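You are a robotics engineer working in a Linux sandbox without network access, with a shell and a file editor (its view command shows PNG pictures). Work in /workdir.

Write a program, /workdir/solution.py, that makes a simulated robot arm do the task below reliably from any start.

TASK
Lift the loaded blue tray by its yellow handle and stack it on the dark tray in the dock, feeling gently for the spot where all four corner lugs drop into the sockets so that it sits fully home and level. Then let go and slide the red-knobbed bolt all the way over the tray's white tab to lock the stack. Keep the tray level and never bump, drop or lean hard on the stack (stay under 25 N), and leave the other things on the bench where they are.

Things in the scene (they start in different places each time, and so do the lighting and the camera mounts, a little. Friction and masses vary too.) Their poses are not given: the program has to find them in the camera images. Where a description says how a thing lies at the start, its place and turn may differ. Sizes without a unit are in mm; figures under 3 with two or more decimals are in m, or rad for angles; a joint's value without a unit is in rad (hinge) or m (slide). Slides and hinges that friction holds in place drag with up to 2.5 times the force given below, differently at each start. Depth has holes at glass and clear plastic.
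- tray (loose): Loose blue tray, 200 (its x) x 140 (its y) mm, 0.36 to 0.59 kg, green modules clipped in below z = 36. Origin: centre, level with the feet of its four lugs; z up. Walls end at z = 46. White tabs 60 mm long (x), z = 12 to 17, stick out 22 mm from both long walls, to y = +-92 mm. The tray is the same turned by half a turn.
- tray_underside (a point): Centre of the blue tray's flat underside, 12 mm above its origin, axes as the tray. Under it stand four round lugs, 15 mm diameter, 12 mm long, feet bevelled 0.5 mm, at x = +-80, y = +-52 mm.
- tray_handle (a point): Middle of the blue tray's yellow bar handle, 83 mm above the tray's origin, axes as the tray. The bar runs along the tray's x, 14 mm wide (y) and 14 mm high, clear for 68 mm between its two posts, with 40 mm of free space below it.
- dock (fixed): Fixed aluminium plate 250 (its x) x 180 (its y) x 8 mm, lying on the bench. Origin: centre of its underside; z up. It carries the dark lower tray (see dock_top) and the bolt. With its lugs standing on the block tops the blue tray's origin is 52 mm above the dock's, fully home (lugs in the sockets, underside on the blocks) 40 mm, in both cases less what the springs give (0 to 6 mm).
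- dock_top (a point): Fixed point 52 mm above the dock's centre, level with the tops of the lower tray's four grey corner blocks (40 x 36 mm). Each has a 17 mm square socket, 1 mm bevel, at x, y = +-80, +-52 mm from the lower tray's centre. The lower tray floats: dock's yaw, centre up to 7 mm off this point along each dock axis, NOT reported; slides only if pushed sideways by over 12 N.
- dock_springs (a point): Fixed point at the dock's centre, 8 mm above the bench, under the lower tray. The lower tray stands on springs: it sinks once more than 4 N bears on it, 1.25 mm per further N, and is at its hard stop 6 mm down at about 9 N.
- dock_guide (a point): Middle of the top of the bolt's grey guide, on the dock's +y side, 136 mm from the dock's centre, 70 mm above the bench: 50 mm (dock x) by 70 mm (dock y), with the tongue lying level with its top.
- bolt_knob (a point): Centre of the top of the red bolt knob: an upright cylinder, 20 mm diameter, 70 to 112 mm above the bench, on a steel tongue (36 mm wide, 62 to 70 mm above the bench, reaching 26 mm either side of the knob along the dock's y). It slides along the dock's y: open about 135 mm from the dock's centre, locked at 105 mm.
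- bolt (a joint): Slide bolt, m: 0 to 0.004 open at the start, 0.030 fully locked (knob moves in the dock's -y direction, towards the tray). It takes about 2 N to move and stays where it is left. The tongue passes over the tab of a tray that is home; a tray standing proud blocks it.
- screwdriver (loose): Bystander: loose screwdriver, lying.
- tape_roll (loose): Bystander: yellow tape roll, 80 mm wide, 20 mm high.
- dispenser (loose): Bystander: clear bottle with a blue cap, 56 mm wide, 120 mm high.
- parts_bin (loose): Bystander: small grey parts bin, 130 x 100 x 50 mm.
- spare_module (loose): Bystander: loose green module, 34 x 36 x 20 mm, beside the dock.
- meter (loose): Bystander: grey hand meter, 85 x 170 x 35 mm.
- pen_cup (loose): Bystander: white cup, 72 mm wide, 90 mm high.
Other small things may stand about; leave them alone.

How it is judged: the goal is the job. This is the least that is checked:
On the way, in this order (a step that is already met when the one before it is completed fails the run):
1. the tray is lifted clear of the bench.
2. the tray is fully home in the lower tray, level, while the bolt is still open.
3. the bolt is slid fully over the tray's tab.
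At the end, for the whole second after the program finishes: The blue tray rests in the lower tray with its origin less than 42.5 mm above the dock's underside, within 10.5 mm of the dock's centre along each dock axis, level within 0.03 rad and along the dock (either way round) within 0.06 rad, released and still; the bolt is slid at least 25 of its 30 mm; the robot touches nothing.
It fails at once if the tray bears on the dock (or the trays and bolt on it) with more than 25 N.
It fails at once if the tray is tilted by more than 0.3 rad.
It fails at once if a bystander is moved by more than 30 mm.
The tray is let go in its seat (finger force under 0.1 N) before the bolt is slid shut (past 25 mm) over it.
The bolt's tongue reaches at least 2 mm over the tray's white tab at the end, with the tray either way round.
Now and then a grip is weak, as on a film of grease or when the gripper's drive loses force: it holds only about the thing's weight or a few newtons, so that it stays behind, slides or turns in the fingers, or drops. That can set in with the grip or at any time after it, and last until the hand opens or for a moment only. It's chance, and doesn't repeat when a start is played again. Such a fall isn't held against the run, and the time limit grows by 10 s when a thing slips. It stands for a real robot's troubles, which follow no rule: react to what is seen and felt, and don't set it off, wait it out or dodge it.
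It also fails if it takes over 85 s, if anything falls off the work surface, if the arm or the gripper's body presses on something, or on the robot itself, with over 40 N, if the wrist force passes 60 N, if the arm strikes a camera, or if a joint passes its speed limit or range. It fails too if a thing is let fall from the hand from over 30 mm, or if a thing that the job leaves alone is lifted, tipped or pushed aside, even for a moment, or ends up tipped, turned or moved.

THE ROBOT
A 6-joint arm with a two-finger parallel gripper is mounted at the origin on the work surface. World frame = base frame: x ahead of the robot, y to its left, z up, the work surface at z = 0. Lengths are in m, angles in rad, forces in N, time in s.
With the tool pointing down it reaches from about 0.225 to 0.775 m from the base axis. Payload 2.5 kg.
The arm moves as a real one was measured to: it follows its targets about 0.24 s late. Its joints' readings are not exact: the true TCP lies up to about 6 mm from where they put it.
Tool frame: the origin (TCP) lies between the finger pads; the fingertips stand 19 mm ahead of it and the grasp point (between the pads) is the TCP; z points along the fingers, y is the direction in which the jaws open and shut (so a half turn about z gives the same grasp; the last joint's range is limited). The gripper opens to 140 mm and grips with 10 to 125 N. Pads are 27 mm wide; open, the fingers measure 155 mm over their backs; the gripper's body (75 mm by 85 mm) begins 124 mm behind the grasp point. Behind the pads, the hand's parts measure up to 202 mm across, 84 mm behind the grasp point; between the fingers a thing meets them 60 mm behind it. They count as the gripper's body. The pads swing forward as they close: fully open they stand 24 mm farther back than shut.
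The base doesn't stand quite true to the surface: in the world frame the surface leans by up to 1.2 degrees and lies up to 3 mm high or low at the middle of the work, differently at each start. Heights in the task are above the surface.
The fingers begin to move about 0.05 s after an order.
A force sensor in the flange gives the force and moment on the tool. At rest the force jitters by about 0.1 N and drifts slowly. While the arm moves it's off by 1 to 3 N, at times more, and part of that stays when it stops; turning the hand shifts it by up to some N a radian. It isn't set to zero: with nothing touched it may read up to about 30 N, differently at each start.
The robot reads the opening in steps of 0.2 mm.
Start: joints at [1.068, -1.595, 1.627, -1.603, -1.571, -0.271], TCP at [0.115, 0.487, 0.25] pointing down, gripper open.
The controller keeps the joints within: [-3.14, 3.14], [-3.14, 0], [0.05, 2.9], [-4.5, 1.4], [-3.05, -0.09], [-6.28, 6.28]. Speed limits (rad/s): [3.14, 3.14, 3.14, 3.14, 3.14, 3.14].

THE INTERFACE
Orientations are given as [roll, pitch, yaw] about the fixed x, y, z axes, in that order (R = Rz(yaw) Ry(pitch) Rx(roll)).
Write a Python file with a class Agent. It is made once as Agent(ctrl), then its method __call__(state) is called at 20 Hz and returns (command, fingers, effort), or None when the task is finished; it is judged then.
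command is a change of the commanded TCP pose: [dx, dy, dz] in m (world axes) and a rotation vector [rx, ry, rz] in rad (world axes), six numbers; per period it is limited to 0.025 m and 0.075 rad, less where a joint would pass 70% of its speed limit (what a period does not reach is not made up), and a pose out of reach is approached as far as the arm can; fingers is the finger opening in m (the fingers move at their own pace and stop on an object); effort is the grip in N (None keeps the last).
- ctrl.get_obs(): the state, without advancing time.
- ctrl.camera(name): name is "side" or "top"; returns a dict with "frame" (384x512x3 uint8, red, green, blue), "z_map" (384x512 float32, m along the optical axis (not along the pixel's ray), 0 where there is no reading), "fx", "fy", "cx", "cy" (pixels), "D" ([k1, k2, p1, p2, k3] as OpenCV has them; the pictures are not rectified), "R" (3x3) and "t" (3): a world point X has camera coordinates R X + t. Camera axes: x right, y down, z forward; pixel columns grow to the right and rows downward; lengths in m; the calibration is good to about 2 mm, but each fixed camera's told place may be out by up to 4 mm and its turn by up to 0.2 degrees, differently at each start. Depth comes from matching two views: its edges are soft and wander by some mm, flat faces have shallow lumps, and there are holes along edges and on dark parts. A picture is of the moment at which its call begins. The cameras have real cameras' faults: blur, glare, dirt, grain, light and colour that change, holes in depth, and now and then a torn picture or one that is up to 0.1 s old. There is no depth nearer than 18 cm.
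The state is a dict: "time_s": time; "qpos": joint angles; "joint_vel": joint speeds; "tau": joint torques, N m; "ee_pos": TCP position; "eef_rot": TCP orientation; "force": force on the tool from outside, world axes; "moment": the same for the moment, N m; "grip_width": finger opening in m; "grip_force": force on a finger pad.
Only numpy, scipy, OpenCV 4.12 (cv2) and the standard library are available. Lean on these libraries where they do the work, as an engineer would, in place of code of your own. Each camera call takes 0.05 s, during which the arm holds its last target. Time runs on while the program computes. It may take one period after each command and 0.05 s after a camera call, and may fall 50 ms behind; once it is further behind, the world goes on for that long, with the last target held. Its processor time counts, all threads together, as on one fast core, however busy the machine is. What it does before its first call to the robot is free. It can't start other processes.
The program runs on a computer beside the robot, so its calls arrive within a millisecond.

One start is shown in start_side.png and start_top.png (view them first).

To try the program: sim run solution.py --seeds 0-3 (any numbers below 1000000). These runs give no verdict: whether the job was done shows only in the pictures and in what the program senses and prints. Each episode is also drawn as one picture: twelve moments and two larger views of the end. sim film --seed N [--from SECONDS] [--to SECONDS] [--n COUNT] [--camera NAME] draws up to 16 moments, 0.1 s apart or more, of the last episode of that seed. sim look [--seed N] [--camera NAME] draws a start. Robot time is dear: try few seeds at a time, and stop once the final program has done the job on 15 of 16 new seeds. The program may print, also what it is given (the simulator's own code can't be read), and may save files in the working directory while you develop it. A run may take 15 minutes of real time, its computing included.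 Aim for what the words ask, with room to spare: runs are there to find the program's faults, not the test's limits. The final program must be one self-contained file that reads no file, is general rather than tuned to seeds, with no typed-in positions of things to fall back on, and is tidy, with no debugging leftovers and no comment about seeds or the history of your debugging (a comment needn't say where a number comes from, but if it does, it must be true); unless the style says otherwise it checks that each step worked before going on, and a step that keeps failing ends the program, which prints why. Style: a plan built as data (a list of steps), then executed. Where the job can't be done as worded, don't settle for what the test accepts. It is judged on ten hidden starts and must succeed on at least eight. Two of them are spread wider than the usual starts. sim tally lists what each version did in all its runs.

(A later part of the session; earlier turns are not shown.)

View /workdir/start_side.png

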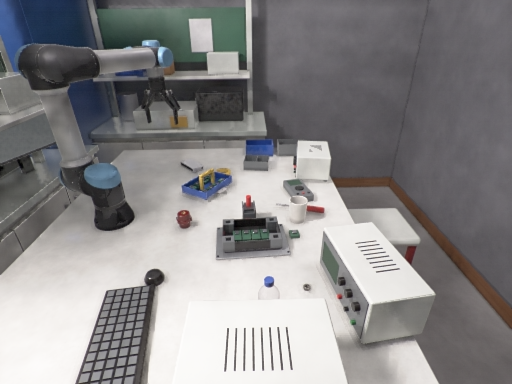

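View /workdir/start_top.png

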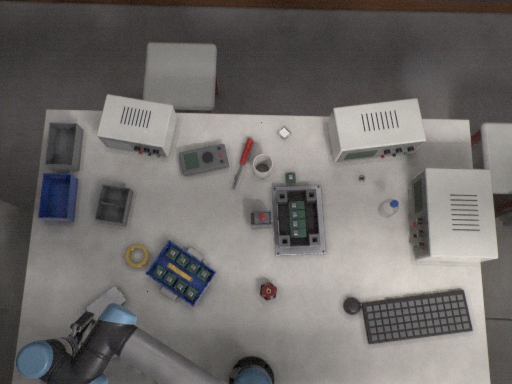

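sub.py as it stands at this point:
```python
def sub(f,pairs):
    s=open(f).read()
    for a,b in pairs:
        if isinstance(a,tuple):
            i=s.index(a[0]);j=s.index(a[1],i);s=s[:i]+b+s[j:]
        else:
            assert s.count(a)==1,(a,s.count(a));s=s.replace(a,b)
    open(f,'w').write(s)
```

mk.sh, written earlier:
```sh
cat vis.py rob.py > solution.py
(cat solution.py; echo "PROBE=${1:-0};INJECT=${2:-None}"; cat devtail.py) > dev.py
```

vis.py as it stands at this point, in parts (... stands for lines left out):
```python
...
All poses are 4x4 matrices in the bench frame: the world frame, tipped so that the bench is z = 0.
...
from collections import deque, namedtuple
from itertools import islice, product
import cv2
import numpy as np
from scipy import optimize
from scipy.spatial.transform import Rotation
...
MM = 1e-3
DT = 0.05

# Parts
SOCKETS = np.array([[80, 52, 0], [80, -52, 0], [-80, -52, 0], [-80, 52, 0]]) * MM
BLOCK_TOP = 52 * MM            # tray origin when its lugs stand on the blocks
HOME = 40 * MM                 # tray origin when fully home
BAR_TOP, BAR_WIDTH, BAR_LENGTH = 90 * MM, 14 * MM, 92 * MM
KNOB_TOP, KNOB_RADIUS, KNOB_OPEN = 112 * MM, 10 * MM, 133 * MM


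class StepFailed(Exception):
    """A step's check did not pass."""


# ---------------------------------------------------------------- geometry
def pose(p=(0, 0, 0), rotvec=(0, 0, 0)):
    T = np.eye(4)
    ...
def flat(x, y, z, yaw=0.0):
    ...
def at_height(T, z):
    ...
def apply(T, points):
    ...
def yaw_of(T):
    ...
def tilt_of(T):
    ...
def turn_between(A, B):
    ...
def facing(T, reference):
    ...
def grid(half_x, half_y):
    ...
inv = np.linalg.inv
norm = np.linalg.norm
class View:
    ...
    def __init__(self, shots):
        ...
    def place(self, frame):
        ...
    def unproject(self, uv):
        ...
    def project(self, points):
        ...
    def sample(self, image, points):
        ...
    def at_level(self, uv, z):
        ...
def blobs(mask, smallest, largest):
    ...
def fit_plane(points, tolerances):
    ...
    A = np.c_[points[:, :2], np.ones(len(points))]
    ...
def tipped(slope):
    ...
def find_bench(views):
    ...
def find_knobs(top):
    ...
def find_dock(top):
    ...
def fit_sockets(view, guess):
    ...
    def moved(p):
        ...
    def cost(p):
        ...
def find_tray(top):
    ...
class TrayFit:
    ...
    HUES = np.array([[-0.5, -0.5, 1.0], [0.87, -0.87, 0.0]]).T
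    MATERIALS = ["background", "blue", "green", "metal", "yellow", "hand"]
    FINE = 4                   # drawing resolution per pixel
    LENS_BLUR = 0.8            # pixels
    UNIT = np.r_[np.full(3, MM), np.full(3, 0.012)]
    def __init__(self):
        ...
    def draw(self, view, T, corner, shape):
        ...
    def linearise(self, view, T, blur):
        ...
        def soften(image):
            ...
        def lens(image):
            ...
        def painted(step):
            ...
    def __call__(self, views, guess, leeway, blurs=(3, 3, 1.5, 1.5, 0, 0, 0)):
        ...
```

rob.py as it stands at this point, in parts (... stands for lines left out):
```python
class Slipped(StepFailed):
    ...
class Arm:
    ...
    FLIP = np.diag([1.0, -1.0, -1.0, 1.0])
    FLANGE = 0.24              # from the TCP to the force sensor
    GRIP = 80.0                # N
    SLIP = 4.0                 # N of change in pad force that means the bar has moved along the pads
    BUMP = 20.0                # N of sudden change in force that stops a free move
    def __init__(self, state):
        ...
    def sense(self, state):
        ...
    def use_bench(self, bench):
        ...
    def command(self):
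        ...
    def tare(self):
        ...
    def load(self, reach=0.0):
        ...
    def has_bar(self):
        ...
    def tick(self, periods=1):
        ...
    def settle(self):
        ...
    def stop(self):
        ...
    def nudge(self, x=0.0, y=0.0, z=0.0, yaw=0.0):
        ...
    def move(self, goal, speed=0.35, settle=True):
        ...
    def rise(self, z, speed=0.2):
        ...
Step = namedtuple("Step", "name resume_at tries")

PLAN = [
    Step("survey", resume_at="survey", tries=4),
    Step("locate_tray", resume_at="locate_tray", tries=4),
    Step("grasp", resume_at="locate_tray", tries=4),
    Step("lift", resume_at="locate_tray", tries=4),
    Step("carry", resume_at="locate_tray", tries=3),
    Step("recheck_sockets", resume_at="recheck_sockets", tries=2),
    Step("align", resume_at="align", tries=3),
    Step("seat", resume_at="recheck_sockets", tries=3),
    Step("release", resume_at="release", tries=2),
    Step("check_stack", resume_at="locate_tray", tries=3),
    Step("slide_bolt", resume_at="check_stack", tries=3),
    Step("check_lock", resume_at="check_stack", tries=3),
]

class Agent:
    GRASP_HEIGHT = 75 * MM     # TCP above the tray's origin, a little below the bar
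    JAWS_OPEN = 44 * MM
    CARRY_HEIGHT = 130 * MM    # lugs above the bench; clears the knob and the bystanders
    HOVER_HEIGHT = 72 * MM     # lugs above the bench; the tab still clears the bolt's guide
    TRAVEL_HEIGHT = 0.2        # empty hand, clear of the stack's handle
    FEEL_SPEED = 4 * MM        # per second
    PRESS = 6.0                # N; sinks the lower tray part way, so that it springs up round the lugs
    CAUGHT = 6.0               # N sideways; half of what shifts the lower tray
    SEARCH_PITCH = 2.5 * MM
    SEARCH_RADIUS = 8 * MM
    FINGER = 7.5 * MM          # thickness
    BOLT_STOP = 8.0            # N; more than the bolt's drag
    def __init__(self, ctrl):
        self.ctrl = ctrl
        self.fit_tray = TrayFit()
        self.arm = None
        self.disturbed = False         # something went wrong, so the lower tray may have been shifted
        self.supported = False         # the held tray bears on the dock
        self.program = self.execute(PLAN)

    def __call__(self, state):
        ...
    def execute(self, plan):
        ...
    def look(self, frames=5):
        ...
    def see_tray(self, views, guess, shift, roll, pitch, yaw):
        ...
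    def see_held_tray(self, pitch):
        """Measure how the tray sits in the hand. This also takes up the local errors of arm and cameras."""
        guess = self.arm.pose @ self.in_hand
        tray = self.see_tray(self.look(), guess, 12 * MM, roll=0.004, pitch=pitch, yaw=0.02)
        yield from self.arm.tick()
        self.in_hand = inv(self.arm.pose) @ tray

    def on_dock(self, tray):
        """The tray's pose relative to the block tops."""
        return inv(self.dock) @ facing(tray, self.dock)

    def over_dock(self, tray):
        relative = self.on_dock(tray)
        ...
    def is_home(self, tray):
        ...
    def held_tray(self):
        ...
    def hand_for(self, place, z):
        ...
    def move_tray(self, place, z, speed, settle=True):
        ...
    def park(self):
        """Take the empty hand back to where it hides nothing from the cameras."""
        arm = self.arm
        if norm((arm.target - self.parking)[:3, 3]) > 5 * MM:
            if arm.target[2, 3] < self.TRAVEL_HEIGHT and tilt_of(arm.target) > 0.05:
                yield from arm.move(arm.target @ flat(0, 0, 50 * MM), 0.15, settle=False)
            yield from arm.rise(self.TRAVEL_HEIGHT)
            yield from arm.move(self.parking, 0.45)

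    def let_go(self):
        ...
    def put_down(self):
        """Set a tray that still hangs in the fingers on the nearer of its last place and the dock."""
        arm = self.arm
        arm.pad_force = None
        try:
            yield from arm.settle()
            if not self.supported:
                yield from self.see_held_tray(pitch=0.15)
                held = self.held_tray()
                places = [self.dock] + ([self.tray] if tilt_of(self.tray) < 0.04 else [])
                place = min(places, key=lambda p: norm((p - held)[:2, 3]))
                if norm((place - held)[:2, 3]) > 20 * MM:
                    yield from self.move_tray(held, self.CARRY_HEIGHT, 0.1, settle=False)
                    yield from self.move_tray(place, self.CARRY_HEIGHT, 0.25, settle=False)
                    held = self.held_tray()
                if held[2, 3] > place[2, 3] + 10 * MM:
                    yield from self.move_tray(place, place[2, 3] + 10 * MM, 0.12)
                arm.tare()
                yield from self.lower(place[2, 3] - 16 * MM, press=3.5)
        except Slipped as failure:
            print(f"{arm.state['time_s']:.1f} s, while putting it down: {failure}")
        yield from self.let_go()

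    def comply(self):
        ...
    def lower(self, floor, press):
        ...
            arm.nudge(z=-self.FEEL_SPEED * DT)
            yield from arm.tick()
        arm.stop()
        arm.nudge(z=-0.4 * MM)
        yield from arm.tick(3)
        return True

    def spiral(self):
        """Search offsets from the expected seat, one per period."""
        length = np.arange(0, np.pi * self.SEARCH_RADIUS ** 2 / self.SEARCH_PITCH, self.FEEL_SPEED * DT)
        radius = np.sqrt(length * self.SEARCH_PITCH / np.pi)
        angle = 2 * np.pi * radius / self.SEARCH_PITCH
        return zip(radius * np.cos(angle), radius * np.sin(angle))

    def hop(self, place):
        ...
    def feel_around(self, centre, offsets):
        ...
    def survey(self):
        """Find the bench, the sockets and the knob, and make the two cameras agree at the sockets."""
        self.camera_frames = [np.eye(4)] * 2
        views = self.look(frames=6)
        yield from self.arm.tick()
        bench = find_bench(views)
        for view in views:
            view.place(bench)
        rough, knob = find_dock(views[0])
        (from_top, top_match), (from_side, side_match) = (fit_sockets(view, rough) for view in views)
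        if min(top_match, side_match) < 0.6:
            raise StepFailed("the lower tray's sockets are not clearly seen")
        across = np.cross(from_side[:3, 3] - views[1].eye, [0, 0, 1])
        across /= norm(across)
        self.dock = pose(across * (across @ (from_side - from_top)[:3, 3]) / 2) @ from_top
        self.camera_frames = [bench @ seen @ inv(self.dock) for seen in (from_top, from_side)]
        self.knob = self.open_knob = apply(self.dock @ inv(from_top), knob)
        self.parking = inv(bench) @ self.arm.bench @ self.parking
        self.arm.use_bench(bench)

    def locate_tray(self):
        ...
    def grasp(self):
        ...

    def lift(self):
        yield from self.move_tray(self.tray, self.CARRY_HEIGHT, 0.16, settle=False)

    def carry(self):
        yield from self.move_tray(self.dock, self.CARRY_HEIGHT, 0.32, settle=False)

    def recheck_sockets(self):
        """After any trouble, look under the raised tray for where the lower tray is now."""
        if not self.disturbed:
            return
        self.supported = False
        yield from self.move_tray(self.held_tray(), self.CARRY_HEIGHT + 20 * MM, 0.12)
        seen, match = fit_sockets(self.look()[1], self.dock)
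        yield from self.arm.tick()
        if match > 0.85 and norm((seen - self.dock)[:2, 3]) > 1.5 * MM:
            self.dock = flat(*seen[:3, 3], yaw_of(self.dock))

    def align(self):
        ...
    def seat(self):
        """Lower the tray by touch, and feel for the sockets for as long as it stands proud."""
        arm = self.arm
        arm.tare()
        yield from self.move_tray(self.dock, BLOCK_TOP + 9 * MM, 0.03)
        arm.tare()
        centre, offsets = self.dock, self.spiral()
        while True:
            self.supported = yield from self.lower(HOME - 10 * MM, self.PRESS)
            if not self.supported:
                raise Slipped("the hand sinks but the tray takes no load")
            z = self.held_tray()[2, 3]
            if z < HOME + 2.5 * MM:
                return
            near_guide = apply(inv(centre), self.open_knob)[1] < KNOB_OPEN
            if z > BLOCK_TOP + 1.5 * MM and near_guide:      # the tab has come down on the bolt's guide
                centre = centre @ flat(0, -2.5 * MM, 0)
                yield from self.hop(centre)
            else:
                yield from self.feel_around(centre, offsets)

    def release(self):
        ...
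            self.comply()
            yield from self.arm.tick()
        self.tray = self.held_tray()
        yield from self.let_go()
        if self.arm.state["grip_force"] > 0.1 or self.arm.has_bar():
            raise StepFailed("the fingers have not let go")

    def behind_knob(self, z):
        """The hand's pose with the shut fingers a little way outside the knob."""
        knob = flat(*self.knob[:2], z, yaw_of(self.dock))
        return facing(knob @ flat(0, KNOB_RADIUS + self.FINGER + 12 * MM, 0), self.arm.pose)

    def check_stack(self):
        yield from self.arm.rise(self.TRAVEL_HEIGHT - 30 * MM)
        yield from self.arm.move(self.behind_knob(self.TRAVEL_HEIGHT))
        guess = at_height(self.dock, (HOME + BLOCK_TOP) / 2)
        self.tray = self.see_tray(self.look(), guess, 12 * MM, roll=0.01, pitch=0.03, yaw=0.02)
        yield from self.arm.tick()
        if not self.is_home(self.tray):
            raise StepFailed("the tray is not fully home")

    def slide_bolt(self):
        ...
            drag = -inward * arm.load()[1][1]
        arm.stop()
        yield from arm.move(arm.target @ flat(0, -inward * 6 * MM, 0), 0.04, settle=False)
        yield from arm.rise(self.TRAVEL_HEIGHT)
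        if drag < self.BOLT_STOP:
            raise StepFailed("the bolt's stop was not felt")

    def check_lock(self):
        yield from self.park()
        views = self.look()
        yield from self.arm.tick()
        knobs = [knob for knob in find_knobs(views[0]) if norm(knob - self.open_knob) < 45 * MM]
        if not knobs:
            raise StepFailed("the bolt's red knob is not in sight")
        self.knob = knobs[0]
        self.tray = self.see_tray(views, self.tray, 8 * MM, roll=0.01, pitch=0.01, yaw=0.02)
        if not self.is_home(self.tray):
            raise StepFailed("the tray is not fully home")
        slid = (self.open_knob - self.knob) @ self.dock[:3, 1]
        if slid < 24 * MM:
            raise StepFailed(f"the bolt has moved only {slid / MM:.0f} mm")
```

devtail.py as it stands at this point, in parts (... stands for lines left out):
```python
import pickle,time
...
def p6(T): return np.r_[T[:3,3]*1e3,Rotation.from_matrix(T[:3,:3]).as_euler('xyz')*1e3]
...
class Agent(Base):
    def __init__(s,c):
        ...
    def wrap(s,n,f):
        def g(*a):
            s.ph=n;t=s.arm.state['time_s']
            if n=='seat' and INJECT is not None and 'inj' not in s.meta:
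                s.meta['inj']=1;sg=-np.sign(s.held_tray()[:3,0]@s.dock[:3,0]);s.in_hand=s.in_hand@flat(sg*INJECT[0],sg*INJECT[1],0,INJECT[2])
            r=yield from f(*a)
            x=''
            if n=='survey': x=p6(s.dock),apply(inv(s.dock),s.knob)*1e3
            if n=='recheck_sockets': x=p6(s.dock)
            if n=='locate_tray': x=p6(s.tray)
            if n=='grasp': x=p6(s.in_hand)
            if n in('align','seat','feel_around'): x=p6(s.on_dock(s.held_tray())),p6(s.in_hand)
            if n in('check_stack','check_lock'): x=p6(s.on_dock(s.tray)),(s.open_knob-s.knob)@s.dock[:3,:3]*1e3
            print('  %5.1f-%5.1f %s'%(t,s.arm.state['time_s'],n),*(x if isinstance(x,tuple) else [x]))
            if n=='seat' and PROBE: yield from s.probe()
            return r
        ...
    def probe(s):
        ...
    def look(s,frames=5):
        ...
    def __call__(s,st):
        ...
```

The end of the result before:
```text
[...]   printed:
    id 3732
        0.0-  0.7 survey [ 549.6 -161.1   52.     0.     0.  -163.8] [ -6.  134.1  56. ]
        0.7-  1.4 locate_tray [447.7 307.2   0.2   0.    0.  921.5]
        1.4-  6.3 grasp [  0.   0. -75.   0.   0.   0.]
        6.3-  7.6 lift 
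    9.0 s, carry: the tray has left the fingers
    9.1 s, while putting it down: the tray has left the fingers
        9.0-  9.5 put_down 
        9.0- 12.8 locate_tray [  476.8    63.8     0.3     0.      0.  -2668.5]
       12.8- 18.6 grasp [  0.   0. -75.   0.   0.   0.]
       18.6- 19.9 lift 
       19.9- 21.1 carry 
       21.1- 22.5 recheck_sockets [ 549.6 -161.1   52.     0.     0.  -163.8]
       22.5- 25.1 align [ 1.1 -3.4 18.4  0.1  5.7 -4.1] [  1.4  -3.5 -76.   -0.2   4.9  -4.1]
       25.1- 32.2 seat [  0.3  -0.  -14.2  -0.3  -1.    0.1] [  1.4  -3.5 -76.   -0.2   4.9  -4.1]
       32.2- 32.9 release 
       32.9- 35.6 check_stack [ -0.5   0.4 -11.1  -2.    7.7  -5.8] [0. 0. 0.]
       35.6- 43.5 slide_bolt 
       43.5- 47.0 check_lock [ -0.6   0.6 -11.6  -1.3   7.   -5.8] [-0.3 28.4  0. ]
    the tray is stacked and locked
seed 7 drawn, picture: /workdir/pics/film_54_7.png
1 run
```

```bash
cd /workdir; r(){ sh mk.sh 0 None "$2"; sim run dev.py --seeds $1 | grep -v -e drawn -e ' run$' -e printed; }
r 7 "('carry',1.55,4,.03)"; r 8 "('carry',1.6,4,.03)"; r 9 "('align',.2,4,.03)"; r 10 "('seat',1.2,4,.03)"; r 11 "('carry',.5,1,.0145)"
```

```text
seed 7: ran (49.13 s, 1.68 s of it while the program computed)
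  peaks (forces smoothed over 0.04 s; joint_speed as a share of its limit): {'wrist_N': 13.06, 'joint_speed': 0.48}
    id 3732
        0.0-  0.7 survey [ 549.6 -161.1   52.     0.     0.  -163.8] [ -6.  134.1  56. ]
        0.7-  1.3 locate_tray [447.7 307.2   0.1   0.    0.  921.2]
        1.3-  6.3 grasp [  0.   0. -75.   0.   0.   0.]
        6.3-  7.6 lift 
    9.3 s, carry: the tray has left the fingers
    9.3 s, while putting it down: the tray has left the fingers
        9.3-  9.8 put_down 
        9.3- 13.3 locate_tray [  501.3   -40.6    61.1   806.7   223.9 -2549.7]
       13.3- 19.1 grasp [  0.   0. -75.   0.   0.   0.]
       19.1- 20.4 lift 
       20.4- 21.6 carry 
       21.6- 23.1 recheck_sockets [ 549.6 -161.1   52.     0.     0.  -163.8]
       23.1- 25.6 align [ 1.6 -3.2 20.4 -0.1  6.9 -2.9] [  1.9  -3.3 -74.   -0.5   6.1  -2.9]
       25.6- 32.8 seat [  0.4  -0.  -14.4  -0.4  -1.1   0.1] [  1.9  -3.3 -74.   -0.5   6.1  -2.9]
       32.8- 33.5 release 
       33.5- 36.2 check_stack [ -0.3   0.5 -11.2  -0.2   6.9  -5.9] [0. 0. 0.]
       36.2- 44.0 slide_bolt 
       44.0- 47.5 check_lock [ -0.3   0.6 -11.6  -1.1   4.8  -6.5] [-0.2 28.4  0. ]
    the tray is stacked and locked
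seed 8: ran (51.06 s, 1.76 s of it while the program computed)
  peaks (forces smoothed over 0.04 s; joint_speed as a share of its limit): {'wrist_N': 11.48, 'joint_speed': 0.67}
    id 32319
        0.0-  0.7 survey [ 490.2 -210.6   52.     0.     0.   171.4] [  5.3 135.5  56. ]
        0.7-  1.3 locate_tray [ 649.6   96.9   -0.1    0.     0.  2029.2]
        1.3-  7.5 grasp [  0.   0. -75.   0.   0.   0.]
        7.5-  8.8 lift 
    10.5 s, carry: the tray has left the fingers
    10.6 s, while putting it down: the tray has left the fingers
       10.5- 11.0 put_down 
       10.5- 15.1 locate_tray [ 510.6 -175.9   52.9 -167.1  108.  3085.8]
       15.1- 22.0 grasp [  0.   0. -75.   0.   0.   0.]
       22.0- 22.8 lift 
       22.8- 23.2 carry 
       23.2- 24.8 recheck_sockets [ 490.2 -210.6   52.     0.     0.   171.4]
       24.8- 27.5 align [-0.9 -3.4 18.3  0.7  3.5 -7.3] [ -0.6  -3.7 -76.   -0.2   2.7  -7.3]
       27.5- 34.6 seat [  0.3  -0.1 -14.2  -0.8  -0.8   0.1] [ -0.6  -3.7 -76.   -0.2   2.7  -7.3]
       34.6- 35.3 release 
       35.3- 37.9 check_stack [  0.    0.5 -13.5  -4.   -2.1  -2.5] [0. 0. 0.]
       37.9- 45.9 slide_bolt 
       45.9- 49.3 check_lock [ -0.    0.5 -13.6  -6.2  -1.4  -4.3] [ 0.2 29.   0. ]
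    the tray is stacked and locked
seed 9: ran (34.42 s, 1.82 s of it while the program computed)
  peaks (forces smoothed over 0.04 s; joint_speed as a share of its limit): {'wrist_N': 10.12, 'joint_speed': 0.65}
    id 8856
        0.0-  0.7 survey [ 574.6 -198.    52.     0.     0.   164.4] [  5.5 134.5  56. ]
        0.7-  1.3 locate_tray [ 543.1  182.8    2.     0.     0.  2881.6]
        1.3-  7.1 grasp [  0.   0. -75.   0.   0.   0.]
        7.1-  8.4 lift 
        8.4- 10.3 carry 
       10.3- 10.3 recheck_sockets [ 574.6 -198.    52.     0.     0.   164.4]
    10.7 s, align: the tray has left the fingers
    10.7 s, while putting it down: the tray has left the fingers
       10.7- 11.1 put_down 
       10.7- 15.8 locate_tray [  573.7  -198.3    38.1     0.      0.  -2970.4]
       15.8- 20.8 check_stack [ -0.7  -0.1 -13.9  -7.1  -6.1   4.7] [0. 0. 0.]
       20.8- 29.3 slide_bolt 
       29.3- 32.9 check_lock [ -0.9  -0.2 -13.9  -8.7  -3.7   7.1] [-0.1 28.2  0. ]
    the tray is stacked and locked
seed 10: ran (38.17 s, 2.27 s of it while the program computed)
  peaks (forces smoothed over 0.04 s; joint_speed as a share of its limit): {'wrist_N': 9.24, 'joint_speed': 0.45}
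    id 23696
        0.0-  0.7 survey [ 471.6 -283.6   52.     0.     0.  -209.6] [ -0.2 126.3  56. ]
        0.7-  1.4 locate_tray [ 437.5  194.     1.3    0.     0.  3109.8]
        1.4-  6.9 grasp [  0.   0. -75.   0.   0.   0.]
        6.9-  8.2 lift 
        8.2- 10.6 carry 
       10.6- 10.6 recheck_sockets [ 471.6 -283.6   52.     0.     0.  -209.6]
       10.6- 12.9 align [-1.7  2.  16.4  1.5 -2.3 -9.8] [ -1.4   1.8 -77.9   0.9  -3.2  -9.7]
    14.3 s, seat: the tray has left the fingers
    14.3 s, while putting it down: the tray has left the fingers
       14.3- 14.7 put_down 
       14.3- 19.3 locate_tray [ 472.  -282.3   39.8    0.     0.  2936.9]
       19.3- 24.3 check_stack [  0.2   0.7 -12.3   3.5  -7.7   0.5] [0. 0. 0.]
       24.3- 32.6 slide_bolt 
       32.6- 36.4 check_lock [  0.1   1.  -12.3   4.4  -3.    4.9] [-0.2 26.9  0. ]
    the tray is stacked and locked
seed 11: ran (70.21 s, 3.46 s of it while the program computed)
  peaks (forces smoothed over 0.04 s; joint_speed as a share of its limit): {'wrist_N': 9.49, 'joint_speed': 0.64}
    id 49023
        0.0-  0.7 survey [ 484.4 -152.9   52.     0.     0.  -284.7] [ -7.4 131.6  56. ]
        0.7-  1.4 locate_tray [ 560.9  298.9   -0.4    0.     0.  1774.7]
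        1.4-  6.9 grasp [  0.   0. -75.   0.   0.   0.]
        6.9-  8.2 lift 
    8.8 s, carry: the grip on the handle is giving way
        8.8- 16.4 put_down 
        8.8- 20.3 locate_tray [ 563.4  296.7   -0.     0.     0.  1777.8]
       20.3- 25.9 grasp [  0.   0. -75.   0.   0.   0.]
    26.3 s, lift: the grip on the handle is giving way
       26.3- 28.7 put_down 
       26.3- 32.4 locate_tray [ 563.7  294.6   -0.     0.     0.  1760. ]
       32.4- 37.9 grasp [  0.   0. -75.   0.   0.   0.]
       37.9- 39.2 lift 
       39.2- 41.5 carry 
       41.5- 43.0 recheck_sockets [ 484.4 -152.9   52.     0.     0.  -284.7]
       43.0- 45.8 align [ -8.   -1.2  19.9  -0.3   2.4 -12.3] [  7.6   1.3 -74.4   0.6  -1.5 -12.4]
       45.8- 53.2 seat [  0.4   0.1 -14.8  -0.2  -1.3   0.2] [  7.6   1.3 -74.4   0.6  -1.5 -12.4]
       53.2- 53.9 release 
       53.9- 56.8 check_stack [ -0.9   0.6 -12.   -9.1  -0.8  -1.9] [0. 0. 0.]
       56.8- 64.9 slide_bolt 
       64.9- 68.5 check_lock [ -0.8   0.7 -12.   -9.7   0.3  -0.3] [ 0.3 28.4  0. ]
    the tray is stacked and locked
```

```bash
cd /workdir; for a in "7 1.35" "7 1.45" "1 1.35" "1 1.5" "2 1.55"; do set -- $a; sh mk.sh 0 None "('carry',$2,4,.03)"; cat >> dev.py <<'E'
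A2=Agent
class Agent(A2):
    def __call__(s,st):
        if s.disturbed and s.ph=='grasp':
            print('knobs',[(s.open_knob-k)@s.dock[:3,:3]*1e3 for k in find_knobs(s.look()[0])],p6(s.on_dock(s.tray)));return None
        return super().__call__(st)
E
sim run dev.py --seeds $1 | grep -e knobs -e ' s, ' ; done
```

```text
seed 7: ran (14.47 s, 0.72 s of it while the program computed)
    8.6 s, carry: the grip on the handle is giving way
    9.1 s, while putting it down: the tray has left the fingers
    knobs [array([ 0., -0.,  0.])] [-132.5  293.4  -52.     0.     0.   713.8]
seed 7: ran (15.38 s, 0.93 s of it while the program computed)
    9.3 s, carry: the tray has left the fingers
    9.3 s, while putting it down: the tray has left the fingers
    knobs [array([-0.4,  2.1,  0. ])] [-116.   223.   -52.6    0.     0.   918.2]
seed 1: ran (15.63 s, 0.78 s of it while the program computed)
    9.3 s, carry: the tray has left the fingers
    9.4 s, while putting it down: the tray has left the fingers
    knobs [array([-1. ,  6.3,  0. ])] [  160.8   114.2   -35.3  -301.6    -7.1 -1340.9]
seed 1: ran (16.23 s, 1.03 s of it while the program computed)
    9.5 s, carry: the tray has left the fingers
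    9.6 s, while putting it down: the tray has left the fingers
    knobs [] [  16.8   80.4   17.6  539.4  143.  -446.7]
seed 2: ran (15.67 s, 0.82 s of it while the program computed)
    9.3 s, carry: the tray has left the fingers
    9.4 s, while putting it down: the tray has left the fingers
    knobs [array([-0.7,  4.3,  0. ]), array([134.8,   4.9,   0. ])] [ -98.6  119.2  -15.2   -8.5 -454.5 -204.7]
```

```bash
cd /workdir; python3 - <<'E'
from sub import sub
sub('vis.py',[("KNOB_TOP, KNOB_RADIUS, KNOB_OPEN = 112 * MM, 10 * MM, 133 * MM\n","TAB_REACH = 92 * MM\nKNOB_TOP, KNOB_RADIUS, KNOB_OPEN = 112 * MM, 10 * MM, 133 * MM\nBOLT_TRAVEL = 30 * MM\n")])
sub('rob.py',[
('''    Step("recheck_sockets", resume_at="recheck_sockets", tries=2),
''','''    Step("recheck_dock", resume_at="recheck_dock", tries=2),
    Step("reopen_bolt", resume_at="recheck_dock", tries=2),
'''),
('Step("seat", resume_at="recheck_sockets"','Step("seat", resume_at="recheck_dock"'),
("# something went wrong, so the lower tray may have been shifted","# something went wrong, so the lower tray or the bolt may have moved"),
('''        self.supported = False         # the held tray bears on the dock
''','''        self.supported = False         # the held tray bears on the dock
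        self.slid = 0.0                # how far the bolt has been seen to move from its start
'''),
('''    def on_dock(self''','''    def see_bolt(self, top):
        """How far the knob has moved towards the tray, or None if it is hidden."""
        moves = [(self.knob - knob) @ self.dock[:3, :3] for knob in find_knobs(top)]
        return next((y for x, y, _ in moves if abs(x) < 10 * MM and -10 * MM < y < 40 * MM), None)

    def on_dock(self'''),
("self.knob = self.open_knob = apply","self.knob = apply"),
("apply(inv(centre), self.open_knob)","apply(inv(centre), self.knob)"),
('''    def spiral(self):''','''    def beside_knob(self, y, z):
        """A level pose along the dock, y outwards from where the knob started, at the height z."""
        return flat(*self.knob[:2], z, yaw_of(self.dock)) @ flat(0, y, 0)

    def push_knob(self, outwards, reach):
        """Push along the bolt (outwards +1, inwards -1), touching `reach` below the TCP, until its stop is felt."""
        arm = self.arm
        arm.tare()
        start = arm.target
        way = outwards * np.sign(start[:3, 1] @ self.dock[:3, 1])
        drag = 0.0
        while drag < self.BOLT_STOP and norm((arm.target - start)[:2, 3]) < 2 * BOLT_TRAVEL:
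            arm.nudge(y=way * 2 * self.FEEL_SPEED * DT)
            yield from arm.tick()
            drag = -way * arm.load(reach)[1][1]
        arm.stop()
        yield from arm.move(arm.target @ flat(0, -way * 6 * MM, 0), 0.04, settle=False)
        if drag < self.BOLT_STOP:
            raise StepFailed("the bolt's stop was not felt")

    def spiral(self):'''),
('''        arm = self.arm
        self.tray = facing(self.tray, arm.pose)
''','''        arm = self.arm
        if self.over_dock(self.tray) and self.slid > BOLT_TRAVEL / 2:
            raise StepFailed("the bolt is over the tray's tab")
        self.tray = facing(self.tray, arm.pose)
'''),
(('    def recheck_sockets','    def align'),'''    def recheck_dock(self):
        """After any trouble, look past the raised tray for where the sockets and the knob are now."""
        if not self.disturbed:
            return "align"
        self.supported = False
        yield from self.move_tray(self.dock, self.CARRY_HEIGHT + 20 * MM, 0.12)
        top, side = self.look()
        yield from self.arm.tick()
        seen, match = fit_sockets(side, self.dock)
        if match > 0.85 and norm((seen - self.dock)[:2, 3]) > 1.5 * MM:
            self.dock = flat(*seen[:3, 3], yaw_of(self.dock))
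        slid = self.see_bolt(top)
        self.slid = BOLT_TRAVEL if slid is None else slid
        if self.slid < 1.5 * MM:
            return "align"

    def reopen_bolt(self):
        """A falling tray can knock the bolt in: ease the knob back out with the held tray's tab."""
        height = KNOB_TOP - 32 * MM
        start = self.beside_knob(-(self.slid + KNOB_RADIUS + TAB_REACH + 14 * MM), height)
        yield from self.move_tray(start, self.CARRY_HEIGHT, 0.12, settle=False)
        yield from self.move_tray(start, height, 0.1)
        yield from self.push_knob(+1, self.GRASP_HEIGHT - 15 * MM)
        self.slid = 0.0

'''),
(('    def behind_knob','    def check_stack'),''),
('''    def spiral(self):''','''    def behind_knob(self, z):
        """The hand's pose with the shut fingers a little way outside the knob."""
        return facing(self.beside_knob(KNOB_RADIUS + self.FINGER + 13 * MM, z), self.arm.pose)

    def spiral(self):'''),
(('        arm = self.arm\n        arm.fingers = 0.0\n        start = self.behind','    def check_lock'),'''        self.arm.fingers = 0.0
        yield from self.arm.move(self.behind_knob(KNOB_TOP - 3 * MM), 0.12)
        yield from self.push_knob(-1, 0.0)

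'''),
('''        yield from self.arm.tick()
        if not self.is_home(self.tray):''','''        yield from self.arm.tick()
        if not self.is_home(self.tray):'''),
])
s=open('rob.py').read();i=s.index('        knobs = [knob for knob in find_knobs')
s=s[:i]+'''        slid = self.see_bolt(views[0])
        if slid is None:
            raise StepFailed("the bolt's red knob is not in sight")
        self.slid = slid
        if slid < 24 * MM:
            raise StepFailed(f"the bolt has moved only {slid / MM:.0f} mm")
        self.tray = self.see_tray(views, self.tray, 8 * MM, roll=0.01, pitch=0.01, yaw=0.02)
        if not self.is_home(self.tray):
            raise StepFailed("the tray is not fully home")
'''
open('rob.py','w').write(s)
sub('devtail.py',[("n=='recheck_sockets': x=p6(s.dock)","n=='recheck_dock': x=p6(s.dock),round(s.slid*1e3,1)"),("(s.open_knob-s.knob)@s.dock[:3,:3]*1e3","round(s.slid*1e3,1)")])
E
r(){ sh mk.sh 0 None "$2"; sim run dev.py --seeds $1 | grep -v -e ' run$' -e printed; }
r 1 "('carry',1.35,4,.03)"; r 1 "('carry',1.5,4,.03)"; r 2 "('carry',1.55,4,.03)"
```

```text
seed 1: ran (57.62 s, 2.27 s of it while the program computed)
  peaks (forces smoothed over 0.04 s; joint_speed as a share of its limit): {'wrist_N': 10.45, 'joint_speed': 0.63}
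    id 66178
        0.0-  0.7 survey [ 529.3 -152.4   52.     0.     0.   270. ] [ -2.3 139.4  56. ]
        0.7-  1.4 locate_tray [ 445.7  233.4   -1.     0.     0.  1927.4]
        1.4-  6.3 grasp [  0.   0. -75.   0.   0.   0.]
        6.3-  7.6 lift 
    9.1 s, carry: the tray has left the fingers
    9.2 s, while putting it down: the tray has left the fingers
        9.1-  9.6 put_down 
        9.1- 13.3 locate_tray [ 654.1    0.3   16.5  299.9    6.  2083.9]
       13.3- 19.8 grasp [  0.   0. -75.   0.   0.   0.]
       19.8- 21.0 lift 
       21.0- 23.1 carry 
       23.1- 24.6 recheck_dock [ 529.3 -152.4   52.     0.     0.   270. ] 6.0
       24.6- 29.1 reopen_bolt 
       29.1- 31.2 align [  3.    5.2  20.3  -0.7  -1.5 -11.9] [ -3.   -5.2 -74.3   0.7   1.4 -11.9]
       31.2- 38.6 seat [  0.2  -0.3 -15.2  -1.   -0.9  -0. ] [ -3.   -5.2 -74.3   0.7   1.4 -11.9]
       38.6- 39.4 release 
       39.4- 42.5 check_stack [  0.5   0.1 -12.7  -3.9  -3.9  -0.7] 0.0
       42.5- 50.7 slide_bolt 
       50.7- 55.8 check_lock [  0.5  -0.4 -12.8  -7.6  -4.3   0.9] 27.7
    the tray is stacked and locked
seed 1 drawn, picture: /workdir/pics/film_65_1.png
seed 1: ran (50.73 s, 2.02 s of it while the program computed)
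  peaks (forces smoothed over 0.04 s; joint_speed as a share of its limit): {'wrist_N': 10.27, 'joint_speed': 0.63}
    id 66178
        0.0-  0.7 survey [ 529.3 -152.4   52.     0.     0.   270. ] [ -2.3 139.4  56. ]
        0.7-  1.3 locate_tray [ 445.6  233.5   -1.1    0.     0.  1927.5]
        1.3-  6.6 grasp [  0.   0. -75.   0.   0.   0.]
        6.6-  7.9 lift 
    9.5 s, carry: the tray has left the fingers
    9.6 s, while putting it down: the tray has left the fingers
        9.5- 10.0 put_down 
        9.5- 13.9 locate_tray [ 524.8  -73.1   68.2 -518.2 -156.8 3023.1]
       13.9- 20.6 grasp [  0.   0. -75.   0.   0.   0.]
       20.6- 21.4 lift 
       21.4- 22.1 carry 
       22.1- 23.4 recheck_dock [ 529.3 -152.4   52.     0.     0.   270. ] 0.6
       23.4- 26.1 align [ -0.2   4.5  20.2  -0.1   7.2 -11. ] [  0.    4.3 -74.1  -0.9   6.4 -11. ]
       26.1- 33.1 seat [  0.3  -0.1 -13.9  -0.7  -0.7   0.1] [  0.    4.3 -74.1  -0.9   6.4 -11. ]
       33.1- 33.9 release 
       33.9- 36.7 check_stack [  0.5   1.2 -12.8  -1.9  -5.3  -0.8] 0.6
       36.7- 44.9 slide_bolt 
       44.9- 49.0 check_lock [  0.4   0.9 -12.9  -5.6  -3.4   0.7] 27.7
    the tray is stacked and locked
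seed 1 drawn, picture: /workdir/pics/film_66_1.png
seed 2: ran (55.2 s, 2.45 s of it while the program computed)
  peaks (forces smoothed over 0.04 s; joint_speed as a share of its limit): {'wrist_N': 9.19, 'joint_speed': 0.66}
    id 5432
        0.0-  0.7 survey [ 502.4 -278.    52.     0.     0.  -246. ] [  1.7 131.3  56. ]
        0.7-  1.4 locate_tray [  390.2   238.9    -1.8     0.      0.  -2972.3]
        1.4-  6.3 grasp [  0.   0. -75.   0.   0.   0.]
        6.3-  7.6 lift 
    9.3 s, carry: the tray has left the fingers
    9.4 s, while putting it down: the tray has left the fingers
        9.3-  9.8 put_down 
        9.3- 13.4 locate_tray [ 411.4 -142.4   28.    32.8  331.1 2715.2]
       13.4- 19.7 grasp [  0.   0. -75.   0.   0.   0.]
       19.7- 20.8 lift 
       20.8- 21.7 carry 
       21.7- 23.1 recheck_dock [ 502.4 -278.    52.     0.     0.  -246. ] 4.1
       23.1- 28.1 reopen_bolt 
       28.1- 30.2 align [ -0.9   1.4  18.5  -0.5   8.3 -11.7] [  0.9  -1.4 -76.2   0.5  -8.4 -11.7]
       30.2- 37.6 seat [  0.5   0.  -15.4  -0.4  -1.1   0.2] [  0.9  -1.4 -76.2   0.5  -8.4 -11.7]
       37.6- 38.4 release 
       38.4- 41.2 check_stack [ -0.1  -0.4 -13.8  -7.5   0.2  -6.4] 0.0
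       41.2- 48.8 slide_bolt 
       48.8- 53.4 check_lock [  0.2  -0.8 -13.6 -11.    1.8  -2.4] 27.7
    the tray is stacked and locked
seed 2 drawn, picture: /workdir/pics/film_67_2.png
```

```bash
cd /workdir; sim film --seed 1 --from 9 --to 24 --n 12; cat rob.py | sed -n '/the job/,$p'
```

View /workdir/pics/film_65_1.png

```text
picture: /workdir/pics/part_0_1.png
# ---------------------------------------------------------------- the job

Step = namedtuple("Step", "name resume_at tries")

PLAN = [
    Step("survey", resume_at="survey", tries=4),
    Step("locate_tray", resume_at="locate_tray", tries=4),
    Step("grasp", resume_at="locate_tray", tries=4),
    Step("lift", resume_at="locate_tray", tries=4),
    Step("carry", resume_at="locate_tray", tries=3),
    Step("recheck_dock", resume_at="recheck_dock", tries=2),
    Step("reopen_bolt", resume_at="recheck_dock", tries=2),
    Step("align", resume_at="align", tries=3),
    Step("seat", resume_at="recheck_dock", tries=3),
    Step("release", resume_at="release", tries=2),
    Step("check_stack", resume_at="locate_tray", tries=3),
    Step("slide_bolt", resume_at="check_stack", tries=3),
    Step("check_lock", resume_at="check_stack", tries=3),
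]


class Agent:
    GRASP_HEIGHT = 75 * MM     # TCP above the tray's origin, a little below the bar
    JAWS_OPEN = 44 * MM
    CARRY_HEIGHT = 130 * MM    # lugs above the bench; clears the knob and the bystanders
    HOVER_HEIGHT = 72 * MM     # lugs above the bench; the tab still clears the bolt's guide
    TRAVEL_HEIGHT = 0.2        # empty hand, clear of the stack's handle
    FEEL_SPEED = 4 * MM        # per second
    PRESS = 6.0                # N; sinks the lower tray part way, so that it springs up round the lugs
    CAUGHT = 6.0               # N sideways; half of what shifts the lower tray
    SEARCH_PITCH = 2.5 * MM
    SEARCH_RADIUS = 8 * MM
    FINGER = 7.5 * MM          # thickness
    BOLT_STOP = 8.0            # N; more than the bolt's drag

    def __init__(self, ctrl):
        self.ctrl = ctrl
        self.fit_tray = TrayFit()
        self.arm = None
        self.disturbed = False         # something went wrong, so the lower tray or the bolt may have moved
        self.supported = False         # the held tray bears on the dock
        self.slid = 0.0                # how far the bolt has been seen to move from its start
        self.program = self.execute(PLAN)

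    def __call__(self, state):
        if self.arm is None:
            self.arm = Arm(state)
            self.parking = self.arm.pose
        else:
            self.arm.sense(state)
        try:
            next(self.program)
        except StopIteration:
            return None
        return self.arm.command()

    def execute(self, plan):
        """Run the steps in order. A step may name the one to go on with; a failed one resumes as planned."""
        names = [step.name for step in plan]
        failures = dict.fromkeys(names, 0)
        index = 0
        while index < len(plan):
            step = plan[index]
            try:
                following = yield from getattr(self, step.name)()
                index = names.index(following) if following else index + 1
            except StepFailed as failure:
                failures[step.name] += 1
                self.disturbed = True
                print(f"{self.arm.state['time_s']:.1f} s, {step.name}: {failure}")
                if failures[step.name] == step.tries:
                    print(f"giving up: {step.name} failed {step.tries} times")
                    return
                index = names.index("locate_tray" if isinstance(failure, Slipped) else step.resume_at)
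        print("the tray is stacked and locked")

    # ---- seeing

    def look(self, frames=5):
        views = [View([self.ctrl.camera(name) for _ in range(frames)]) for name in ("top", "side")]
        for view, frame in zip(views, self.camera_frames):
            view.place(frame)
        return views

    def see_tray(self, views, guess, shift, roll, pitch, yaw):
        """The tray's pose, given a guess and how far that may be off."""
        tray, explained = self.fit_tray(views, guess, np.r_[np.full(3, shift), roll, pitch, yaw])
        if max(explained) < 0.4:
            raise StepFailed("the tray is not to be seen where it should be")
        return tray

    def see_held_tray(self, pitch):
        """Measure how the tray sits in the hand. This also takes up the local errors of arm and cameras."""
        guess = self.arm.pose @ self.in_hand
        tray = self.see_tray(self.look(), guess, 12 * MM, roll=0.004, pitch=pitch, yaw=0.02)
        yield from self.arm.tick()
        self.in_hand = inv(self.arm.pose) @ tray

    def see_bolt(self, top):
        """How far the knob has moved towards the tray, or None if it is hidden."""
        moves = [(self.knob - knob) @ self.dock[:3, :3] for knob in find_knobs(top)]
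        return next((y for x, y, _ in moves if abs(x) < 10 * MM and -10 * MM < y < 40 * MM), None)

    def on_dock(self, tray):
        """The tray's pose relative to the block tops."""
        return inv(self.dock) @ facing(tray, self.dock)

    def over_dock(self, tray):
        relative = self.on_dock(tray)
        return norm(relative[:2, 3]) < 15 * MM and abs(yaw_of(relative)) < 0.15

    def is_home(self, tray):
        return self.over_dock(tray) and tray[2, 3] < HOME + 4 * MM and tilt_of(tray) < 0.06

    # ---- handling

    def held_tray(self):
        return self.arm.pose @ self.in_hand

    def hand_for(self, place, z):
        """The arm's target that holds the tray level at the height z over `place`."""
        return facing(at_height(place, z), self.held_tray()) @ inv(self.in_hand) @ inv(self.arm.sag)

    def move_tray(self, place, z, speed, settle=True):
        yield from self.arm.move(self.hand_for(place, z), speed, settle)

    def park(self):
        """Take the empty hand back to where it hides nothing from the cameras."""
        arm = self.arm
        if norm((arm.target - self.parking)[:3, 3]) > 5 * MM:
            if arm.target[2, 3] < self.TRAVEL_HEIGHT and tilt_of(arm.target) > 0.05:
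                yield from arm.move(arm.target @ flat(0, 0, 50 * MM), 0.15, settle=False)
            yield from arm.rise(self.TRAVEL_HEIGHT)
            yield from arm.move(self.parking, 0.45)

    def let_go(self):
        self.arm.carrying, self.arm.pad_force = False, None
        self.arm.fingers = self.JAWS_OPEN
        yield from self.arm.tick(8)

    def put_down(self):
        """Set a tray that still hangs in the fingers on the nearer of its last place and the dock."""
        arm = self.arm
        arm.pad_force = None
        try:
            yield from arm.settle()
            if not self.supported:
                yield from self.see_held_tray(pitch=0.15)
                held = self.held_tray()
                places = [self.dock] + ([self.tray] if tilt_of(self.tray) < 0.04 else [])
                place = min(places, key=lambda p: norm((p - held)[:2, 3]))
                if norm((place - held)[:2, 3]) > 20 * MM:
                    yield from self.move_tray(held, self.CARRY_HEIGHT, 0.1, settle=False)
                    yield from self.move_tray(place, self.CARRY_HEIGHT, 0.25, settle=False)
                    held = self.held_tray()
                if held[2, 3] > place[2, 3] + 10 * MM:
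                    yield from self.move_tray(place, place[2, 3] + 10 * MM, 0.12)
                arm.tare()
                yield from self.lower(place[2, 3] - 16 * MM, press=3.5)
        except Slipped as failure:
            print(f"{arm.state['time_s']:.1f} s, while putting it down: {failure}")
        yield from self.let_go()

    def comply(self):
        """Give way to sideways force and twist on the held tray. Returns the upward force."""
        up, side, twist = self.arm.load(self.GRASP_HEIGHT)
        give = (side - np.clip(side, -0.7, 0.7)) * 0.6 * MM
        turn = (twist - np.clip(twist, -0.05, 0.05)) * 0.04
        self.arm.nudge(*(np.clip(give, -self.FEEL_SPEED, self.FEEL_SPEED) * DT), yaw=turn * DT)
        return up

    def lower(self, floor, press):
        """Lower the held tray, giving way sideways, until it bears with `press` or is at `floor`."""
        arm = self.arm
        while self.comply() < press:
            if self.held_tray()[2, 3] < floor:
                return False
            arm.nudge(z=-self.FEEL_SPEED * DT)
            yield from arm.tick()
        arm.stop()
        arm.nudge(z=-0.4 * MM)
        yield from arm.tick(3)
        return True

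    def beside_knob(self, y, z):
        """A level pose along the dock, y outwards from where the knob started, at the height z."""
        return flat(*self.knob[:2], z, yaw_of(self.dock)) @ flat(0, y, 0)

    def push_knob(self, outwards, reach):
        """Push along the bolt (outwards +1, inwards -1), touching `reach` below the TCP, until its stop is felt."""
        arm = self.arm
        arm.tare()
        start = arm.target
        way = outwards * np.sign(start[:3, 1] @ self.dock[:3, 1])
        drag = 0.0
        while drag < self.BOLT_STOP and norm((arm.target - start)[:2, 3]) < 2 * BOLT_TRAVEL:
            arm.nudge(y=way * 2 * self.FEEL_SPEED * DT)
            yield from arm.tick()
            drag = -way * arm.load(reach)[1][1]
        arm.stop()
        yield from arm.move(arm.target @ flat(0, -way * 6 * MM, 0), 0.04, settle=False)
        if drag < self.BOLT_STOP:
            raise StepFailed("the bolt's stop was not felt")

    def behind_knob(self, z):
        """The hand's pose with the shut fingers a little way outside the knob."""
        return facing(self.beside_knob(KNOB_RADIUS + self.FINGER + 13 * MM, z), self.arm.pose)

    def spiral(self):
        """Search offsets from the expected seat, one per period."""
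        length = np.arange(0, np.pi * self.SEARCH_RADIUS ** 2 / self.SEARCH_PITCH, self.FEEL_SPEED * DT)
        radius = np.sqrt(length * self.SEARCH_PITCH / np.pi)
        angle = 2 * np.pi * radius / self.SEARCH_PITCH
        return zip(radius * np.cos(angle), radius * np.sin(angle))

    def hop(self, place):
        """Lift the tray just off what it bears on and bring it over `place`."""
        z = self.held_tray()[2, 3] + 5 * MM
        yield from self.arm.move(self.arm.target @ flat(0, 0, 5 * MM), 0.04, settle=False)
        yield from self.move_tray(place, z, 0.03)
        self.arm.tare()

    def feel_around(self, centre, offsets):
        """Slide the lugs over the blocks until they drop; wriggle a lug that catches alone, or hop it on."""
        arm = self.arm
        for x, y in offsets:
            z = (arm.target @ arm.sag @ self.in_hand)[2, 3]
            arm.target = self.hand_for(centre @ flat(x, y, 0), z)
            yield from arm.tick()
            up, side, _ = arm.load(self.GRASP_HEIGHT)
            if up < self.PRESS / 2:
                arm.stop()
                return
            if up > 1.6 * self.PRESS:
                arm.nudge(z=0.1 * MM)
            if norm(side) > self.CAUGHT:
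                break
        else:
            raise StepFailed("the lugs found no sockets")
        arm.stop()
        arm.nudge(z=-0.8 * MM)
        for turn in np.diff(0.02 * np.sin(np.linspace(0, 2 * np.pi, 80))):
            arm.nudge(yaw=turn)
            yield from arm.tick()
            if self.comply() < self.PRESS / 2:
                arm.stop()
                return
        x, y = next(islice(offsets, 12, None), (x, y))
        yield from self.hop(centre @ flat(x, y, 0))

    # ---- steps

    def survey(self):
        """Find the bench, the sockets and the knob, and make the two cameras agree at the sockets."""
        self.camera_frames = [np.eye(4)] * 2
        views = self.look(frames=6)
        yield from self.arm.tick()
        bench = find_bench(views)
        for view in views:
            view.place(bench)
        rough, knob = find_dock(views[0])
        (from_top, top_match), (from_side, side_match) = (fit_sockets(view, rough) for view in views)
        if min(top_match, side_match) < 0.6:
            raise StepFailed("the lower tray's sockets are not clearly seen")
        across = np.cross(from_side[:3, 3] - views[1].eye, [0, 0, 1])
        across /= norm(across)
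        self.dock = pose(across * (across @ (from_side - from_top)[:3, 3]) / 2) @ from_top
        self.camera_frames = [bench @ seen @ inv(self.dock) for seen in (from_top, from_side)]
        self.knob = apply(self.dock @ inv(from_top), knob)
        self.parking = inv(bench) @ self.arm.bench @ self.parking
        self.arm.use_bench(bench)

    def locate_tray(self):
        if self.arm.carrying:
            yield from self.put_down()
        self.arm.fingers = self.JAWS_OPEN
        yield from self.park()
        views = self.look()
        yield from self.arm.tick()
        guess = find_tray(views[0])
        if tilt_of(guess) < 0.08 and guess[2, 3] < 8 * MM:
            guess = at_height(guess, 0)
        leeway = max(0.015, tilt_of(guess) / 3)
        self.tray = self.see_tray(views, guess, 15 * MM, roll=leeway, pitch=leeway, yaw=0.1)
        if tilt_of(self.tray) < 0.04:
            self.tray = at_height(self.tray, self.tray[2, 3])
        if self.is_home(self.tray):
            return "check_stack"

    def grasp(self):
        """Close on the bar, moving the hand over to it as soon as one finger touches."""
        arm = self.arm
        if self.over_dock(self.tray) and self.slid > BOLT_TRAVEL / 2:
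            raise StepFailed("the bolt is over the tray's tab")
        self.tray = facing(self.tray, arm.pose)
        grip = self.tray @ flat(0, 0, self.GRASP_HEIGHT)
        yield from arm.move(grip @ flat(0, 0, 75 * MM), settle=False)
        yield from arm.move(grip, 0.12)
        arm.tare()
        for arm.fingers in np.arange(self.JAWS_OPEN - 4 * MM, BAR_WIDTH + 2 * MM, -1.2 * MM):
            yield from arm.tick()
            side = arm.load()[1][1]
            if abs(side) > 0.8:
                arm.fingers = arm.state["grip_width"]
                arm.nudge(y=np.sign(side) * (arm.fingers - BAR_WIDTH) / 2)
                yield from arm.tick(7)
                break
        arm.fingers = 0.0
        yield from arm.tick(7)
        if not arm.has_bar() or arm.state["grip_force"] < 0.7 * arm.GRIP:
            yield from self.let_go()
            raise StepFailed("no firm grip on the handle")
        self.in_hand = flat(0, 0, -self.GRASP_HEIGHT)
        self.tray = self.held_tray()
        arm.carrying, arm.pad_force, self.supported = True, arm.state["grip_force"], False

    def lift(self):
        yield from self.move_tray(self.tray, self.CARRY_HEIGHT, 0.16, settle=False)

    def carry(self):
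        yield from self.move_tray(self.dock, self.CARRY_HEIGHT, 0.32, settle=False)

    def recheck_dock(self):
        """After any trouble, look past the raised tray for where the sockets and the knob are now."""
        if not self.disturbed:
            return "align"
        self.supported = False
        yield from self.move_tray(self.dock, self.CARRY_HEIGHT + 20 * MM, 0.12)
        top, side = self.look()
        yield from self.arm.tick()
        seen, match = fit_sockets(side, self.dock)
        if match > 0.85 and norm((seen - self.dock)[:2, 3]) > 1.5 * MM:
            self.dock = flat(*seen[:3, 3], yaw_of(self.dock))
        slid = self.see_bolt(top)
        self.slid = BOLT_TRAVEL if slid is None else slid
        if self.slid < 1.5 * MM:
            return "align"

    def reopen_bolt(self):
        """A falling tray can knock the bolt in: ease the knob back out with the held tray's tab."""
        height = KNOB_TOP - 32 * MM
        start = self.beside_knob(-(self.slid + KNOB_RADIUS + TAB_REACH + 14 * MM), height)
        yield from self.move_tray(start, self.CARRY_HEIGHT, 0.12, settle=False)
        yield from self.move_tray(start, height, 0.1)
        yield from self.push_knob(+1, self.GRASP_HEIGHT - 15 * MM)
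        self.slid = 0.0

    def align(self):
        """Hover over the dock and measure the tray against the sockets."""
        for pitch in (0.01, 0.05, 0.05):
            yield from self.move_tray(self.dock, self.HOVER_HEIGHT, 0.1)
            yield from self.see_held_tray(pitch)
            if tilt_of(self.held_tray()) < 0.025:
                return
        raise StepFailed("the tray does not hang level")

    def seat(self):
        """Lower the tray by touch, and feel for the sockets for as long as it stands proud."""
        arm = self.arm
        arm.tare()
        yield from self.move_tray(self.dock, BLOCK_TOP + 9 * MM, 0.03)
        arm.tare()
        centre, offsets = self.dock, self.spiral()
        while True:
            self.supported = yield from self.lower(HOME - 10 * MM, self.PRESS)
            if not self.supported:
                raise Slipped("the hand sinks but the tray takes no load")
            z = self.held_tray()[2, 3]
            if z < HOME + 2.5 * MM:
                return
            near_guide = apply(inv(centre), self.knob)[1] < KNOB_OPEN
            if z > BLOCK_TOP + 1.5 * MM and near_guide:      # the tab has come down on the bolt's guide
                centre = centre @ flat(0, -2.5 * MM, 0)
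                yield from self.hop(centre)
            else:
                yield from self.feel_around(centre, offsets)

    def release(self):
        for _ in range(6):
            self.comply()
            yield from self.arm.tick()
        self.tray = self.held_tray()
        yield from self.let_go()
        if self.arm.state["grip_force"] > 0.1 or self.arm.has_bar():
            raise StepFailed("the fingers have not let go")

    def check_stack(self):
        yield from self.arm.rise(self.TRAVEL_HEIGHT - 30 * MM)
        yield from self.arm.move(self.behind_knob(self.TRAVEL_HEIGHT))
        guess = at_height(self.dock, (HOME + BLOCK_TOP) / 2)
        self.tray = self.see_tray(self.look(), guess, 12 * MM, roll=0.01, pitch=0.03, yaw=0.02)
        yield from self.arm.tick()
        if not self.is_home(self.tray):
            raise StepFailed("the tray is not fully home")

    def slide_bolt(self):
        """Push the knob with the back of the shut fingers until the bolt is felt to reach its stop."""
        self.arm.fingers = 0.0
        yield from self.arm.move(self.behind_knob(KNOB_TOP - 3 * MM), 0.12)
        yield from self.push_knob(-1, 0.0)

    def check_lock(self):
        yield from self.park()
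        views = self.look()
        yield from self.arm.tick()
        slid = self.see_bolt(views[0])
        if slid is None:
            raise StepFailed("the bolt's red knob is not in sight")
        self.slid = slid
        if slid < 24 * MM:
            raise StepFailed(f"the bolt has moved only {slid / MM:.0f} mm")
        self.tray = self.see_tray(views, self.tray, 8 * MM, roll=0.01, pitch=0.01, yaw=0.02)
        if not self.is_home(self.tray):
            raise StepFailed("the tray is not fully home")
```

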